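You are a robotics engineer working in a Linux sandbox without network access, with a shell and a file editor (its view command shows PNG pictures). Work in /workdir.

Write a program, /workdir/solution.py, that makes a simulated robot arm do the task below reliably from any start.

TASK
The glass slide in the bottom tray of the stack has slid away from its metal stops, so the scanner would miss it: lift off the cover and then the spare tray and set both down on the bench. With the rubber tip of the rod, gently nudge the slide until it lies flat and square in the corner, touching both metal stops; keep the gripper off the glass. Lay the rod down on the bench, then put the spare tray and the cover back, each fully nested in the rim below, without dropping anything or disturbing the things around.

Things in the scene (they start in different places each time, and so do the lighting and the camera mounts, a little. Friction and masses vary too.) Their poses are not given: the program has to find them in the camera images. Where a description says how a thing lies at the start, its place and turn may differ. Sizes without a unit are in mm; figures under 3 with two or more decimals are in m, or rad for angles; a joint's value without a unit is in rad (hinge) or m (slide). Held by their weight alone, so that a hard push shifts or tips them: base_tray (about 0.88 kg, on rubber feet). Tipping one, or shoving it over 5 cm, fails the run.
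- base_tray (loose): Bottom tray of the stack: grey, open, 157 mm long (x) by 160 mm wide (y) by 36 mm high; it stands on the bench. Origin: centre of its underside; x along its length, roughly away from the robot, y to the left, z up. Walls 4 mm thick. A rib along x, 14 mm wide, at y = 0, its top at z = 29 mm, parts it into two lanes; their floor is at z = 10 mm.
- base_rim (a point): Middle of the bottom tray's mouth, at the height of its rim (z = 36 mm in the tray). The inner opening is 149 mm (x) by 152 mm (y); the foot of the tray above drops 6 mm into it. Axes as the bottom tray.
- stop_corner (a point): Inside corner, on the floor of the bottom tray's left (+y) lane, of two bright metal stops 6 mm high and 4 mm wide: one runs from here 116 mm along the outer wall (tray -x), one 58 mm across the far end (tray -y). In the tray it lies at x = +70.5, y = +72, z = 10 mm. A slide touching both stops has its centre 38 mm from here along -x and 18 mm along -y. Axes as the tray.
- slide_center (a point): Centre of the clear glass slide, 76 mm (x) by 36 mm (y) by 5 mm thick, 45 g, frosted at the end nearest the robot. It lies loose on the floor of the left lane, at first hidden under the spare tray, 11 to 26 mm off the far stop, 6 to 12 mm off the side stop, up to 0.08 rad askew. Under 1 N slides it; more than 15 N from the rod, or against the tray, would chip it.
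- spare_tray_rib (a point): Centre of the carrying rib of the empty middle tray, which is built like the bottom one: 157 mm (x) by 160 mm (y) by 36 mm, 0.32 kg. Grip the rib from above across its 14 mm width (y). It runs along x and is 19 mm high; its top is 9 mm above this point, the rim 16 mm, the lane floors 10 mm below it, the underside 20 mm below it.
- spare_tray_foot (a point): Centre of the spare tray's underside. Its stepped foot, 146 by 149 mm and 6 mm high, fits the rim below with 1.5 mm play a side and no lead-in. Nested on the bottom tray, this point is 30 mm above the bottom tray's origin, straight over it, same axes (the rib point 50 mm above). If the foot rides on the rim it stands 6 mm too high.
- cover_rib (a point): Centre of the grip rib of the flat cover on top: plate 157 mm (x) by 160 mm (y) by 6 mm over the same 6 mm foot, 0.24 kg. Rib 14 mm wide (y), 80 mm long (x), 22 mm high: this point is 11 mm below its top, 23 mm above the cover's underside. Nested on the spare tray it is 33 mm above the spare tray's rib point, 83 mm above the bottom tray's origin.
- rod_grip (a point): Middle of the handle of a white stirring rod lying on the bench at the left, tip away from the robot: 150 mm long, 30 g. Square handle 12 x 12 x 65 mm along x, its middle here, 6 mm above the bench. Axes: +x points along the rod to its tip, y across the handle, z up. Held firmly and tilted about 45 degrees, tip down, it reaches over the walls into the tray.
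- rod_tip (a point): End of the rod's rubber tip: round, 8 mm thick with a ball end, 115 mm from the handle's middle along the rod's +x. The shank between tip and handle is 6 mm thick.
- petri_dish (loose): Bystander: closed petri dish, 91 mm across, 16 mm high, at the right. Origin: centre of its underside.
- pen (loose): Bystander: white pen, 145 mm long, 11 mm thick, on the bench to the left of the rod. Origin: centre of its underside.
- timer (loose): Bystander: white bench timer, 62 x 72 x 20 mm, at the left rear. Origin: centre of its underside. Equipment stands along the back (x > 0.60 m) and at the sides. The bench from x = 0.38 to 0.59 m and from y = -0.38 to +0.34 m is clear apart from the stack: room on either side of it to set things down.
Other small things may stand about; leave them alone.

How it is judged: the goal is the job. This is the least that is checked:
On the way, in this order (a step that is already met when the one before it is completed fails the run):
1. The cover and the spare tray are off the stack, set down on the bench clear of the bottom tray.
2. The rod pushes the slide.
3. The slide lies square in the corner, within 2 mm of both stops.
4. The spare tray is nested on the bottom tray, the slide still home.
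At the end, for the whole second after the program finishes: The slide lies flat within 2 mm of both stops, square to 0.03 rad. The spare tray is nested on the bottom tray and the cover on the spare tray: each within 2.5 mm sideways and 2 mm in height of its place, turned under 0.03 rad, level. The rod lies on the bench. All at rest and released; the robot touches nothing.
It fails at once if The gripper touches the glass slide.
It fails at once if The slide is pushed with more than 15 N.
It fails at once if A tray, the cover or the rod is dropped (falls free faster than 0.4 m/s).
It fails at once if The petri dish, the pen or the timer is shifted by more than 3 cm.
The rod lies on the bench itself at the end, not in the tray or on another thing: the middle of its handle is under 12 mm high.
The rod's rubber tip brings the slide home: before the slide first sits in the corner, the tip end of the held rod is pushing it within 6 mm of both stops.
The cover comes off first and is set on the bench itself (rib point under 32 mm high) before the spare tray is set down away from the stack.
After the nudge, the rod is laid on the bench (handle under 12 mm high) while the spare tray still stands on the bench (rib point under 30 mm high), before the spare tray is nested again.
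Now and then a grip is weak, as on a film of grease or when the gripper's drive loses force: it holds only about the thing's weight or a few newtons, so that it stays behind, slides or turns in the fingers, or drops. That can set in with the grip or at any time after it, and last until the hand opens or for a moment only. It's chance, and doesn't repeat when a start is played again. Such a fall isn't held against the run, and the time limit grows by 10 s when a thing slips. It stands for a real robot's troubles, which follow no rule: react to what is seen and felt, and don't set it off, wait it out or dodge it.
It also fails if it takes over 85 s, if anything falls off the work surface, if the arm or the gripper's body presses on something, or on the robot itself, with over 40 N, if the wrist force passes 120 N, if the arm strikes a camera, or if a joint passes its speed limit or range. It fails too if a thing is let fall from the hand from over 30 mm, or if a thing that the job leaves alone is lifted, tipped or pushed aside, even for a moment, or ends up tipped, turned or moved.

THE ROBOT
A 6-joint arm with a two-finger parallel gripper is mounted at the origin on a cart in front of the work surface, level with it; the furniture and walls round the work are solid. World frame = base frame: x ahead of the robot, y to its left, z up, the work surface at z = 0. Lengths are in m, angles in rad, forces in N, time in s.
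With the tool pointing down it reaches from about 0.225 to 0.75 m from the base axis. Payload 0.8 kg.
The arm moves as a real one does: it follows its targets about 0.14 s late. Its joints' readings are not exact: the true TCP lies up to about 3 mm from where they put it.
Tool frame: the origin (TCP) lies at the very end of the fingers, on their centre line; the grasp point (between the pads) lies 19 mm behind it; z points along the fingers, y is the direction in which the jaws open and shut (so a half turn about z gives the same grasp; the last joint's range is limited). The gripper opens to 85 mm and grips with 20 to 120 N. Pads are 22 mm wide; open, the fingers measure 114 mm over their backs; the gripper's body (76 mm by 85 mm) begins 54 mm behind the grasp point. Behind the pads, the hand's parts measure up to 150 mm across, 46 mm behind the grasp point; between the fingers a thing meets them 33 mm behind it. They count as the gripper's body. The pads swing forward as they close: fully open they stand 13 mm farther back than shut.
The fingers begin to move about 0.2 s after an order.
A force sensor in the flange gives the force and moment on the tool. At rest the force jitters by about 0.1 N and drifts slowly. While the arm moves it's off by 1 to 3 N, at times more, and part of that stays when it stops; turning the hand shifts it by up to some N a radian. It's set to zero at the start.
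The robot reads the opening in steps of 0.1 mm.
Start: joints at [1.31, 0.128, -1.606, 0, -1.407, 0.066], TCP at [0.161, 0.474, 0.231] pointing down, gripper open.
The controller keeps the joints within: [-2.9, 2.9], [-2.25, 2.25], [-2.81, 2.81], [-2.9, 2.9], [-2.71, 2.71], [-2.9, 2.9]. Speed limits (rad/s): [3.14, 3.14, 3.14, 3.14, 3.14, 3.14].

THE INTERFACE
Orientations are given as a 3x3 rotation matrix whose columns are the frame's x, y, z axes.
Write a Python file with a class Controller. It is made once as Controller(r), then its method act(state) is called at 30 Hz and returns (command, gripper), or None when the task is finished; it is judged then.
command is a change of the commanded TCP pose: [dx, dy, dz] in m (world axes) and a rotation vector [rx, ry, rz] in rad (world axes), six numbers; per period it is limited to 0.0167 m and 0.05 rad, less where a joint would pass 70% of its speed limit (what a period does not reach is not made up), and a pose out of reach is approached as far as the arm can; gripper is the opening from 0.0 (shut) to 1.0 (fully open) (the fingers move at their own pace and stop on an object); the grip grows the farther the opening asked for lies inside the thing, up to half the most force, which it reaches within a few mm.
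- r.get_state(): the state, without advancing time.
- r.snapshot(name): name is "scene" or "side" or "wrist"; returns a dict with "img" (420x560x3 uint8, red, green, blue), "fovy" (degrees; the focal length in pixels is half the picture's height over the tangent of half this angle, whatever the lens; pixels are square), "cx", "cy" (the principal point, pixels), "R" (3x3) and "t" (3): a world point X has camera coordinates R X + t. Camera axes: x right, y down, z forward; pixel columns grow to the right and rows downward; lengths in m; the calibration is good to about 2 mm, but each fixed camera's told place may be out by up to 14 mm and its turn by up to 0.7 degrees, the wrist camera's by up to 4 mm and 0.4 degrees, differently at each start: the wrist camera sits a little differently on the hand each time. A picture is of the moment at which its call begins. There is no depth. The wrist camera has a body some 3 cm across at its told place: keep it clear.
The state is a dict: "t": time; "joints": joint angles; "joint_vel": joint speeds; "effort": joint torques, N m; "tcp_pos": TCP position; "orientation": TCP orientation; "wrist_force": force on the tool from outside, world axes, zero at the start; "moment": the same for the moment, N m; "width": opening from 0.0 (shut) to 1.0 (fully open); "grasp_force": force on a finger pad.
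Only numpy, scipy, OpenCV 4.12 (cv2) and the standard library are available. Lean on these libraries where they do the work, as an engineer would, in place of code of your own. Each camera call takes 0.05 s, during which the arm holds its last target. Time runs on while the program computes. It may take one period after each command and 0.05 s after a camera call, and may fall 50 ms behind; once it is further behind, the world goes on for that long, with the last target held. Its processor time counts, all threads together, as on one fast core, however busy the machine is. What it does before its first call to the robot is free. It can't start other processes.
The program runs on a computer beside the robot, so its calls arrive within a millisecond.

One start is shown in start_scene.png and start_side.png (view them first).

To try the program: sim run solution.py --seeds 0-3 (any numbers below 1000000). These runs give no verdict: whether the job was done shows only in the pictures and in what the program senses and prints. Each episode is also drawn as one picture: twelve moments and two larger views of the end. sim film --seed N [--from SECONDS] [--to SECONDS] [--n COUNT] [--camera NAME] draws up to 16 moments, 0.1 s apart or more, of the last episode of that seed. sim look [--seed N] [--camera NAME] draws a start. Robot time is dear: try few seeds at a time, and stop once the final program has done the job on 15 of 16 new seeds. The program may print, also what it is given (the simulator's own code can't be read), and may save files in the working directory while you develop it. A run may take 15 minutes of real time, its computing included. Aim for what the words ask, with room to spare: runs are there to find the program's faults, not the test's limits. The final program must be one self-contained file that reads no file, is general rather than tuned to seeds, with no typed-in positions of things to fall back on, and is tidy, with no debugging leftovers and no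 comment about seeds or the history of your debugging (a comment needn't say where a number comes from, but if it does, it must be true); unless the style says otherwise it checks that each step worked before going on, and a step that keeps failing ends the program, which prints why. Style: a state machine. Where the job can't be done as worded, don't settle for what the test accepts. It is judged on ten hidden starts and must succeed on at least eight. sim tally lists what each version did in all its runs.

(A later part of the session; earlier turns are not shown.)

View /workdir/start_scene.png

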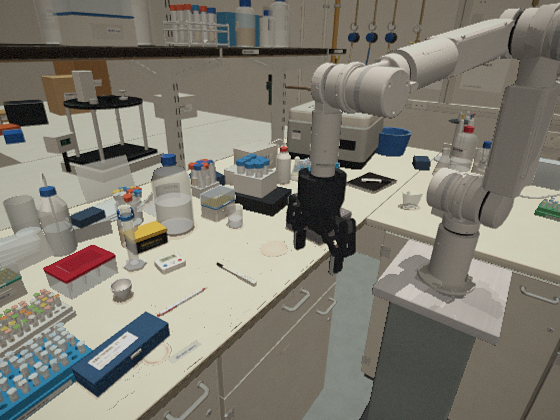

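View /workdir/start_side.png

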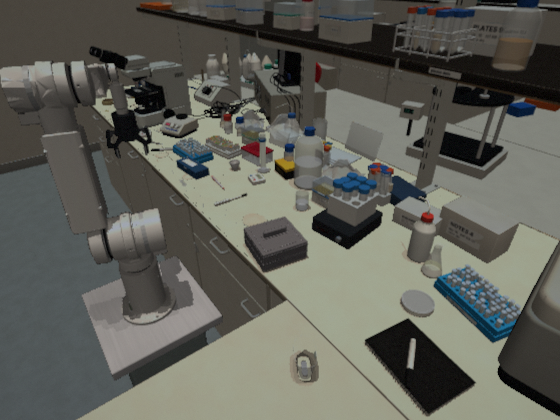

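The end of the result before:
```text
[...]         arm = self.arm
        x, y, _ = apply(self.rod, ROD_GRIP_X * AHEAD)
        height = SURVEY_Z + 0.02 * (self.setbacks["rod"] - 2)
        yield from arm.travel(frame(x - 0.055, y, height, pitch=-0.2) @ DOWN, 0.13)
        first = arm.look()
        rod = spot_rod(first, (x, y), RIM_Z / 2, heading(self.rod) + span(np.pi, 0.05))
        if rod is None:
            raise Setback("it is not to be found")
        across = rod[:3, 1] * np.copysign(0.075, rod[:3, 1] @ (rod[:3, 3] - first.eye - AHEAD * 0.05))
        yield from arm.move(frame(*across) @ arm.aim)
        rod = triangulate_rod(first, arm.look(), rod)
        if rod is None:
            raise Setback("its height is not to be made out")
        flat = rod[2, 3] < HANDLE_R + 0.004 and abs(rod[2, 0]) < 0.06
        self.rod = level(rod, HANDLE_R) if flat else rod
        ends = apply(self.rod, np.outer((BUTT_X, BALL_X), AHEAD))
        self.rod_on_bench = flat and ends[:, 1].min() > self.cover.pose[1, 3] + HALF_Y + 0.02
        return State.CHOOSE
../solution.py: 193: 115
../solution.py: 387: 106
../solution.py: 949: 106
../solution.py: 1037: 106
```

```bash
cd /workdir; wc -l solution.py; grep -n "^def \|^class \|    def " solution.py | awk -F'[ (]+' '{print $0}' | sed -n 30,100p; sed -n 320,620p solution.py
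```

```bash
cd /workdir; sed -n 620,826p solution.py
```

```text
1104 solution.py
265:    def samples(self, model, pose, spacing):
268:    def score(self, model, poses, gap):
287:    def trace(self, model, pose, reach, masked=True):
321:def fit(views, model, pose, free, reaches=(7, 3, 2)):
330:        def misses(change):
343:def search(views, model, poses, free, gap, tries, guess=None, rough=None, accept=None):
345:    def starts():
365:def find_near(view, model, guess, free):
372:def is_closed_plate(view, pose):
379:def spot_plate(view, plate, base):
393:    def has_room(candidates):
399:    def plausible(found):
407:def find_slide(view, tray):
415:def slide_gaps(slide):
420:def measure_rod(view, guess):
425:def spot_rod(view, centre, height, yaws):
438:    def has_black_tip(rod):
447:def triangulate_rod(first, second, rod):
457:def collar_offset(view, rod):
464:def finger_offset(view, tool):
466:    def pads(eye):
481:class Setback(Exception):
484:    def __init__(self, reason, resume=None):
489:class Arm:
492:    def __init__(self, robot):
501:    def sense(self, state):
509:    def look(self):
513:    def step(self, goal):
521:    def settle(self):
532:    def move(self, *goals, speed=0.42, acceleration=2.5, turn_rate=1.2):
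555:    def retreat(self, towards):
568:    def travel(self, goal, height=TRAVEL_Z):
574:    def feel(self, direction, distance, speed, force, moment=np.inf):
591:    def grasp(self):
603:    def release(self, opening):
613:class Place(Enum):
620:class Plate:
632:class State(Enum):
653:class Push(Enum):
660:class Controller:
661:    def __init__(self, r):
683:    def act(self, state):
688:    def run(self):
697:    def note(self, setback):
708:    def survey(self):
730:    def choose(self):
750:    def parking_spot(self, plate):
754:    def park(self, plate):
758:    def recover(self):
773:    def let_go(self):
785:    def measure(self, name, model, guess, top, approach=True):
796:    def measure_seat(self):
816:    def grip_plate(self):
828:    def see_held_plate(self):
839:    def carry_plate(self):
858:    def set_plate_down(self):
883:    def check_plate(self):
893:    def update_plate(self, plate, pose):
905:    def search_plate(self):
920:    def find_rod(self):
931:    def rod_grasp(self, rod):
939:    def grip_rod(self):
964:    def near_glass(self, tool):
970:    def watch_rod(self, view):
976:    def tool_for_ball(self, ball):
981:    def stroke(self):
996:    def inspect_slide(self):
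1023:    def carry_rod(self, goal):
1029:    def push_slide(self):
1049:    def refind_held_rod(self):
1060:    def lay_rod(self):

def fit(views, model, pose, free, reaches=(7, 3, 2)):
    """Refine a pose; its support is the share of the visible model points that lie on an edge."""
    for reach in reaches:
        traces = [view.trace(model, pose, reach) for view in views]
        strength = np.concatenate([trace[3] for trace in traces])
        sharp = strength > FAINT
        if sharp.sum() < 12:
            return Fit(pose, 0.0)

        def misses(change):
            trial = pose @ frame(**dict(zip(free, change)))
            return np.concatenate([((view.project(apply(trial, points)) - found) * normal).sum(1)
                                   for view, (points, found, normal, _) in zip(views, traces)])

        scales = [0.001 if name in ("x", "y", "z") else 0.01 for name in free]
        result = least_squares(lambda change: misses(change)[sharp], np.zeros(len(free)),
                               loss="cauchy", f_scale=0.2 * reach, x_scale=scales, ftol=1e-3)
        support = np.mean((sharp & (abs(misses(result.x)) < 1.2)) * np.minimum(strength, 1) ** 0.25)
        pose = pose @ frame(**dict(zip(free, result.x)))
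    return Fit(pose, support)


def search(views, model, poses, free, gap, tries, guess=None, rough=None, accept=None):
    """The best supported fit that starts from the guess or the best rated `poses`, or None."""
    def starts():
        if guess is not None:
            yield guess
        scores = sum(view.score(rough or model, poses, gap) for view in views)
        for _ in range(tries):
            start = poses[scores.argmax()]
            difference = abs(poses - start)[:, :3].max(1)
            scores[(difference[:, 3] < 1.5 * gap) & (difference[:, :3].max(1) < 0.05)] = -np.inf
            yield start

    best = Fit(None, 0.52)
    for start in starts():
        result = fit(views, model, start, free)
        if result.support > best.support and (accept is None or accept(result.pose)):
            best = result
        if best.support > 0.9 and near(best.pose, start, 0.004, 0.03):
            break
    return best.pose


def find_near(view, model, guess, free):
    """Find a tray or the cover within about a centimetre of a guess."""
    nearby = grid(x=span(0.012, 0.002), y=span(0.012, 0.002), z=span(0.008, 0.004),
                  yaw=span(0.06, 0.03))
    return search([view], model, guess @ nearby, free, gap=0.002, tries=4, guess=guess)


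def is_closed_plate(view, pose):
    """Tells the cover from an open tray, whose lanes are black."""
    lanes = grid(x=span(0.05, 0.01), y=(-0.055, -0.04, -0.025, 0.025, 0.04, 0.055), z=COVER_Z)
    brightness = view.read(view.project(apply(pose, lanes[:, :3, 3]))[None])[0, :, 2]
    return np.percentile(brightness, 75) > 0.2 * np.percentile(view.layers[::4, ::4, 2], 85)


def spot_plate(view, plate, base):
    """Find a fallen plate: on the stack, on the bench beside it, or leaning between the two."""
    x, y = base[:2, 3]
    spots = grid(x=(x + BENCH_X) / 2 + span(0.02 + abs(x - BENCH_X) / 2, 0.005),
                 yaw=heading(base) / 2 + span(0.3, 0.06))
    leans = np.radians(np.arange(6, 46, 6))
    sections = [(np.arange(-0.04, 0.095, 0.005), frame(z=plate.stack_z + FOOT / 2)),
                (np.arange(0.145, 0.29, 0.005), frame())]
    sections += [(np.arange(0.06, 0.175, 0.005), frame(z=MOUTH_Y * np.sin(lean), roll=-plate.side * lean))
                 for lean in leans if 2 * HALF_Y * np.sin(lean) < plate.stack_z + 0.06]
    poses = np.concatenate([combine(frame(y=y + plate.side * offsets), spots) @ attitude
                            for offsets, attitude in sections])
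    underside = grid(x=span(0.06, 0.06), y=span(0.07, 0.014))[:, :, 3].T

    def has_room(candidates):
        """Whether poses keep out of the bench and the stack."""
        x, y, z, _ = np.moveaxis(inv(base) @ candidates @ underside, -2, 0)
        over_stack = (abs(x) < MOUTH_X - FOOT) & (abs(y) < MOUTH_Y - FOOT)
        return (z > np.where(over_stack, plate.stack_z - 0.012, -0.008)).all(-1)

    def plausible(found):
        return has_room(found) and (plate.model is tray_model or is_closed_plate(view, found))

    pose = search([view], plate.model, poses[has_room(poses)], FREE, gap=0.004, tries=10,
                  accept=plausible)
    return level(pose, pose[2, 3]) if pose is not None and tilt(pose) < 0.05 else pose


def find_slide(view, tray):
    """The slide's pose in the bottom tray's frame, or None."""
    lane = grid(x=np.arange(-0.010, SLIDE_HOME[0] + 0.003, 0.002),
                y=np.arange(0.034, SLIDE_HOME[1] + 0.003, 0.002), z=FLOOR_Z, yaw=span(0.2, 0.04))
    slide = search([view], slide_model, tray @ lane, FLAT, gap=0.002, tries=4)
    return None if slide is None else inv(tray) @ slide


def slide_gaps(slide):
    """The widest gap to the far stop and to the side stop."""
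    return SLIDE_HOME - slide[:2, 3] + abs(heading(slide)) * np.array([SLIDE_Y, SLIDE_X])


def measure_rod(view, guess):
    nearby = grid(x=span(0.008, 0.002), y=span(0.008, 0.001), yaw=span(0.08, 0.02))
    return search([view], rod_model, guess @ nearby, FLAT, gap=0.002, tries=2)


def spot_rod(view, centre, height, yaws):
    """Find the rod about a point, trying the places that are narrow and whiter than beside them."""
    whiteness = cv2.blur(view.layers[..., 0] + 3 * view.layers[..., 1], (3, 3))
    ridges = cv2.morphologyEx(whiteness, cv2.MORPH_TOPHAT, np.ones((25, 25)))
    ridges = cv2.erode(ridges, np.ones((3, 3)))
    spots = grid(x=centre[0] + span(0.13, 0.0025), y=centre[1] + span(0.13, 0.0025), z=height)
    pixels = view.project(spots[:, :3, 3])
    seen = view.shows(pixels)
    columns, rows = pixels[seen].round().astype(int).T
    spots = spots[seen][ridges[rows, columns] > 0.1]
    if len(spots) == 0:
        return None

    def has_black_tip(rod):
        pixels = view.project(apply(rod, np.outer(SLEEVE_X + np.array([-0.005, 0.005, 0.02]), AHEAD)))
        shank, *tip = view.read(pixels[None])[0, :, 0]
        return view.shows(pixels).all() and shank - max(tip) > 0.5

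    return search([view], rod_model, combine(spots, grid(yaw=yaws)), FLAT,
                  gap=0.002, tries=8, rough=rod_rough_model, accept=has_black_tip)


def triangulate_rod(first, second, rod):
    """Add height and pitch to a rod found in the first view, by sliding its ends along their rays."""
    heights = np.meshgrid(*[np.arange(0.002, 0.062, 0.002)] * 2)
    butt, collar = (first.eye + np.outer((first.eye[2] - z) / (first.eye - end)[2], end - first.eye)
                    for z, end in zip(heights, apply(rod, np.outer((BUTT_X, SLEEVE_X), AHEAD))))
    x, y, z = unit(collar - butt).T
    poses = frame(*collar.T, pitch=-np.arcsin(z), yaw=np.arctan2(y, x)) @ frame(-SLEEVE_X)
    return search([first, second], rod_model, poses, PITCHED, gap=0.002, tries=3)


def collar_offset(view, rod):
    """How many pixels the rod's collar lies beyond its expected place; infinite if not seen."""
    points, found, normal, strength = view.trace(collar_model, rod, 6)
    offsets = ((found - view.project(apply(rod, points))) * normal).sum(1)
    return np.median(offsets) if len(points) and strength.min() > FAINT else np.inf


def finger_offset(view, tool):
    """How far along the tool's y the open jaws' middle appears; None if they are not seen."""
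    def pads(eye):
        half = view.opening / 2
        return [Edge((-0.008, sign * half, -0.013), (0.004, sign * half, -0.013),
                     (0, -sign, 0), DARK) for sign in (-1, 1)]

    points, found, _, _ = view.trace(pads, tool, 16, masked=False)
    shifts = (found - view.project(apply(tool, points)))[:, 0].reshape(2, -1)
    if np.ptp(shifts, axis=1).max() > 3:
        return None
    depth = (apply(tool, points.mean(0)) - view.eye) @ view.rotation[2]
    return shifts.mean() * depth / view.focal


# ------------------------------------------------------------------------------------ arm

class Setback(Exception):
    """A step did not work; `resume` names the state to go on with if no recovery is needed."""

    def __init__(self, reason, resume=None):
        super().__init__(reason)
        self.resume = resume


class Arm:
    """Motion primitives, as generators of commands, and the senses of the hand."""

    def __init__(self, robot):
        self.robot = robot
        self.forces = deque(maxlen=8)
        self.sense(robot.get_state())
        self.aim = self.pose
        self.opening = STROKE
        self.holding = False
        self.eye_shift = np.zeros(3)        # correction of the camera's place, in tool axes

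    def sense(self, state):
        self.time = state["t"]
        self.pose = np.eye(4)
        self.pose[:3, :3], self.pose[:3, 3] = state["orientation"], state["tcp_pos"]
        self.force, self.moment = np.array(state["wrist_force"]), np.array(state["moment"])
        self.width, self.grip = state["width"] * STROKE, state["grasp_force"]
        self.forces.append(self.force)

    def look(self):
        self.sense(self.robot.get_state())
        return View(self.robot.snapshot("wrist"), self.pose[:3, :3] @ self.eye_shift, self.width)

    def step(self, goal):
        command = np.r_[goal[:3, 3] - self.aim[:3, 3], turn_between(self.aim, goal)]
        self.aim = goal
        yield command
        if self.holding and self.width < EMPTY_WIDTH:
            self.holding = False
            raise Setback("it slipped out of the fingers")

    def settle(self):
        """Wait for rest and take the pose reached as the start of the next move."""
        still = 0
        for _ in range(int(RATE)):
            before = self.pose
            yield from self.step(self.aim)
            still = still + 1 if near(before, self.pose, 0.00015, 0.001) else 0
            if still == 2:
                break
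        self.aim = self.pose

    def move(self, *goals, speed=0.42, acceleration=2.5, turn_rate=1.2):
        """Pass through the goals with rounded corners and stop at the last; give way to a bump."""
        start, legs, end, last_duration = self.aim, [], 0.0, 0.0
        for source, goal in zip((start,) + goals, goals):
            shift, turn = goal[:3, 3] - source[:3, 3], turn_between(source, goal)
            duration = max(1.5 * norm(shift) / speed, np.sqrt(6 * norm(shift) / acceleration),
                           1.5 * norm(turn) / turn_rate, np.sqrt(norm(turn)), 0.1)
            begin = end - 0.35 * min(duration, last_duration)
            legs.append((begin, duration, shift, turn))
            end, last_duration = begin + duration, duration
        for tick in range(1, int(end * RATE) + 2):
            pose = start.copy()
            for begin, duration, shift, turn in legs:
                share = np.clip((tick / RATE - begin) / duration, 0, 1)
                share *= share * (3 - 2 * share)
                pose[:3, 3] += share * shift
                pose[:3, :3] = Rotation.from_rotvec(share * turn).as_matrix() @ pose[:3, :3]
            yield from self.step(pose)
            if tick > len(self.forces) and norm(self.force - self.forces[0]) > 18:
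                yield from self.retreat(start)
                raise Setback("the hand bumped into something")
        yield from self.settle()

    def retreat(self, towards):
        """Take back what the arm still lags, and a little more."""
        goal = self.pose.copy()
        goal[:3, 3] += 0.004 * unit(towards[:3, 3] - goal[:3, 3] + 1e-6 * UP)
        while not near(self.aim, goal, 1e-4, 1e-3):
            shift, turn = goal[:3, 3] - self.aim[:3, 3], turn_between(self.aim, goal)
            share = 1 / max(1, norm(shift) / 0.014, norm(turn) / 0.04)
            pose = self.aim.copy()
            pose[:3, 3] += share * shift
            pose[:3, :3] = Rotation.from_rotvec(share * turn).as_matrix() @ pose[:3, :3]
            yield from self.step(pose)
        yield from self.settle()

    def travel(self, goal, height=TRAVEL_Z):
        """Go to a pose by way of at least the given height."""
        over = [raised(pose, height - pose[2, 3]) for pose in (self.aim, goal)]
        route = [pose for pose, end in zip(over, (self.aim, goal)) if end[2, 3] < height - 0.005]
        yield from self.move(*route, goal)

    def feel(self, direction, distance, speed, force, moment=np.inf):
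        """Creep along a direction until it resists; return the change of (force, moment) or None.

        `speed` may be a function of the distance covered."""
        base_force, base_moment = np.mean(list(self.forces)[-3:], 0), self.moment
        covered = 0.0
        while covered < distance:
            stride = (speed(covered) if callable(speed) else speed) / RATE
            covered += stride
            yield from self.step(frame(*direction * stride) @ self.aim)
            change = self.force - base_force, self.moment - base_moment
            if -change[0] @ direction > force or norm(change[1]) > moment:
                lag = (self.pose[:3, 3] - self.aim[:3, 3]) @ direction
                yield from self.step(frame(*direction * lag) @ self.aim)
                return change
        return None

    def grasp(self):
        """Shut the fingers and make sure that they hold something firmly."""
        self.opening = 0.0
        firm = 0
        for _ in range(int(0.9 * RATE)):
            yield from self.step(self.aim)
            firm = firm + 1 if self.grip > FIRM_GRIP and self.width > EMPTY_WIDTH else 0
            if firm == 3:
                self.holding = True
                return
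        raise Setback("the grip is weak" if self.width > EMPTY_WIDTH else "the fingers missed it")

    def release(self, opening):
        self.holding, self.opening = False, opening
        for _ in range(int(RATE)):
            if self.width > opening - 0.005:
                break
            yield from self.step(self.aim)


# ---------------------------------------------------------------------------------- task

class Place(Enum):
    STACK = auto()                  # nested in the rim below
    BENCH = auto()                  # flat on the bench, clear of the stack
    ASTRAY = auto()                 # anywhere else


@dataclass(eq=False)
class Plate:
```

```text
class Plate:
    """The cover or the spare tray."""
    name: str
    model: callable
    top: float                      # height of its outline
    grip_z: float                   # height of the fingertips when they hold its rib
    stack_z: float                  # height of its underside when nested
    side: int                       # +1 if it is parked left of the stack, -1 if right
    pose: np.ndarray = None
    place: Place = Place.STACK


class State(Enum):
    SURVEY = auto()
    CHOOSE = auto()
    MEASURE_SEAT = auto()
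    GRIP_PLATE = auto()
    CARRY_PLATE = auto()
    SET_PLATE_DOWN = auto()
    CHECK_PLATE = auto()
    SEARCH_PLATE = auto()
    FIND_ROD = auto()
    GRIP_ROD = auto()
    INSPECT_SLIDE = auto()
    PUSH_SLIDE = auto()
    LAY_ROD = auto()
    CHECK_ROD = auto()
    SEARCH_ROD = auto()
    RECOVER = auto()
    DONE = auto()
    FAILED = auto()


class Push(Enum):
    """The value is the rod's heading in the tray.  Beside the slide it has to lie along the lane;
    behind it, it lies across the tray, since its handle would hang out over the bench's edge."""
    TO_SIDE_STOP = 0.0
    TO_FAR_STOP = np.radians(80)


class Controller:
    def __init__(self, r):
        self.arm = Arm(r)
        self.cover = Plate("cover", cover_model, COVER_Z, COVER_Z + 0.0045, 2 * NEST_RISE, +1)
        self.spare = Plate("spare tray", tray_model, RIM_Z, FLOOR_Z + 0.0045, NEST_RISE, -1)
        self.plate = None           # the plate being moved; None during work with the rod
        self.destination = None     # its Place
        self.target = None          # the pose at which it is to be set down
        self.held = None            # pose of the held thing in the tool frame
        self.base = None            # pose of the bottom tray
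        self.slide = None           # pose of the slide in the bottom tray
        self.slide_home = False
        self.push = Push.TO_FAR_STOP
        self.pushes = 0
        self.rod = None
        self.rod_rest = None        # where the rod was found
        self.rod_on_bench = True
        self.tip_doubt = 0.0        # how far out the held rod's tip may be in height
        self.collar = 0.0           # the collar's offset in the picture when the rod was gripped
        self.setbacks = Counter()
        self.state = State.SURVEY
        self.commands = self.run()

    def act(self, state):
        self.arm.sense(state)
        command = next(self.commands, None)
        return None if command is None else (command, self.arm.opening / STROKE)

    def run(self):
        while self.state not in (State.DONE, State.FAILED):
            try:
                self.state = yield from getattr(self, self.state.name.lower())()
            except Setback as setback:
                self.state = self.note(setback)
        if self.state is State.DONE:
            print(f"{self.arm.time:.1f} s: done")

    def note(self, setback):
        thing = "stack" if self.base is None else self.plate.name if self.plate else "rod"
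        self.setbacks[thing] += 1
        print(f"{self.arm.time:.1f} s: {self.state.name}, {thing}: {setback}")
        if self.setbacks[thing] > MAX_SETBACKS:
            print(f"giving up: the work on the {thing} keeps failing")
            return State.FAILED
        return setback.resume or State.RECOVER

    # Planning

    def survey(self):
        """Find the stack, and correct the camera's place by the fingers and the stack's height."""
        arm, cover = self.arm, self.cover
        offset = finger_offset(arm.look(), arm.pose)
        if offset is not None:
            arm.eye_shift[1] -= offset
        height = SURVEY_Z + 0.02 * (1 + self.setbacks["stack"])
        yield from arm.move(frame(BENCH_X - 0.025, 0, height) @ DOWN)
        guesses = grid(x=BENCH_X + span(0.09, 0.005), y=span(0.12, 0.005), z=cover.stack_z,
                       yaw=span(0.48, 0.06))
        pose = search([arm.look()], cover_model, guesses, LEVEL, gap=0.004, tries=3,
                      accept=lambda found: abs(found[2, 3] - cover.stack_z) < 0.015)
        if pose is None:
            raise Setback("it is not to be seen")
        arm.opening = RIB_OPENING
        _, pose = yield from self.measure("cover", cover_model, pose, COVER_Z)
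        arm.eye_shift[2] += pose[2, 3] - cover.stack_z
        self.base = level(pose, 0)
        for plate in (cover, self.spare):
            plate.pose = level(pose, plate.stack_z)
        return State.CHOOSE

    def choose(self):
        """Pick the next piece of work from where the things now are."""
        yield from ()
        if not self.slide_home:
            for plate in (self.cover, self.spare):
                if plate.place is not Place.BENCH:
                    return self.park(plate)
        if not self.slide_home or not self.rod_on_bench:
            self.plate = None
            return State.FIND_ROD if self.rod is None else State.GRIP_ROD
        for plate in (self.spare, self.cover):
            if plate.place is Place.ASTRAY:
                return self.park(plate)
            if plate.place is Place.BENCH:
                if self.plate is plate and self.destination is Place.STACK and self.target is not None:
                    return State.GRIP_PLATE
                self.plate, self.destination, self.target = plate, Place.STACK, None
                return State.MEASURE_SEAT
        return State.DONE

    def parking_spot(self, plate):
        return frame(BENCH_X, np.clip(self.base[1, 3] + plate.side * 0.215,
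                                      CLEAR_Y[0] + HALF_Y + 0.01, CLEAR_Y[1] - HALF_Y - 0.01))

    def park(self, plate):
        self.plate, self.destination, self.target = plate, Place.BENCH, self.parking_spot(plate)
        return State.GRIP_PLATE

    def recover(self):
        """Put down what is still held, open the hand, and look for the thing again."""
        arm, plate, in_hand = self.arm, self.plate, self.arm.holding
        if self.base is None:
            return State.SURVEY
        if in_hand and plate is None:
            self.refind_held_rod()
            return State.LAY_ROD
        if in_hand:
            yield from arm.feel(-UP, arm.pose[2, 3], 0.02, 3.0)
        yield from self.let_go()
        if plate is None:
            return State.FIND_ROD if self.rod is None else State.SEARCH_ROD
        return State.CHECK_PLATE if in_hand else State.SEARCH_PLATE

    def let_go(self):
        """Open the hand and note where its load was last."""
        if self.held is not None:
            pose, self.held = self.arm.pose @ self.held, None
            if self.plate:
                self.plate.pose = pose
            else:
                self.rod = pose
        yield from self.arm.release(RIB_OPENING if self.plate else ROD_OPENING)

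    # Cover and spare tray

    def measure(self, name, model, guess, top, approach=True):
        """Measure a tray or the cover from close above, as it would be seen in the hand."""
        goal = guess @ frame(-0.007, 0, top + 0.05) @ DOWN
        if not near(self.arm.pose, goal, 0.01, 0.05):
            yield from (self.arm.travel if approach else self.arm.move)(goal)
        view = self.arm.look()
        pose = find_near(view, model, guess, PITCHED)
        if pose is None:
            raise Setback(f"the {name} is not where it was expected")
        return view, pose

    def measure_seat(self):
        """Measure the rim that is to take the plate; in the bottom tray, check the slide too."""
        if self.plate is self.cover:
            _, seat = yield from self.measure("spare tray", tray_model, self.spare.pose, RIM_Z)
            self.update_plate(self.spare, seat)
            if self.spare.place is not Place.STACK:
                raise Setback("the spare tray is no longer nested", State.CHOOSE)
        else:
            view, seat = yield from self.measure("bottom tray", tray_model, self.base, RIM_Z)
            self.base = level(seat, 0)
            self.slide = slide = find_slide(view, seat)
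            if slide is None:
                raise Setback("the slide is not to be seen")
            if slide_gaps(slide).max() > 0.0016:
                print(f"{self.arm.time:.1f} s: the slide is off its stops again")
                self.slide_home = False
                return State.CHOOSE
        self.target = seat @ frame(z=NEST_RISE)
        return State.GRIP_PLATE

    def grip_plate(self):
        arm, plate = self.arm, self.plate
        arm.opening = RIB_OPENING
        _, pose = yield from self.measure(plate.name, plate.model, plate.pose, plate.top)
        rest_z = {Place.STACK: plate.stack_z, Place.BENCH: 0.0}.get(plate.place)
        plate.pose = pose if rest_z is None else level(pose, rest_z)
        grasp = frame(z=plate.grip_z) @ DOWN
        yield from arm.move(plate.pose @ grasp, speed=0.15, acceleration=1)
        yield from arm.grasp()
        self.held = inv(grasp)
        return State.CARRY_PLATE
```

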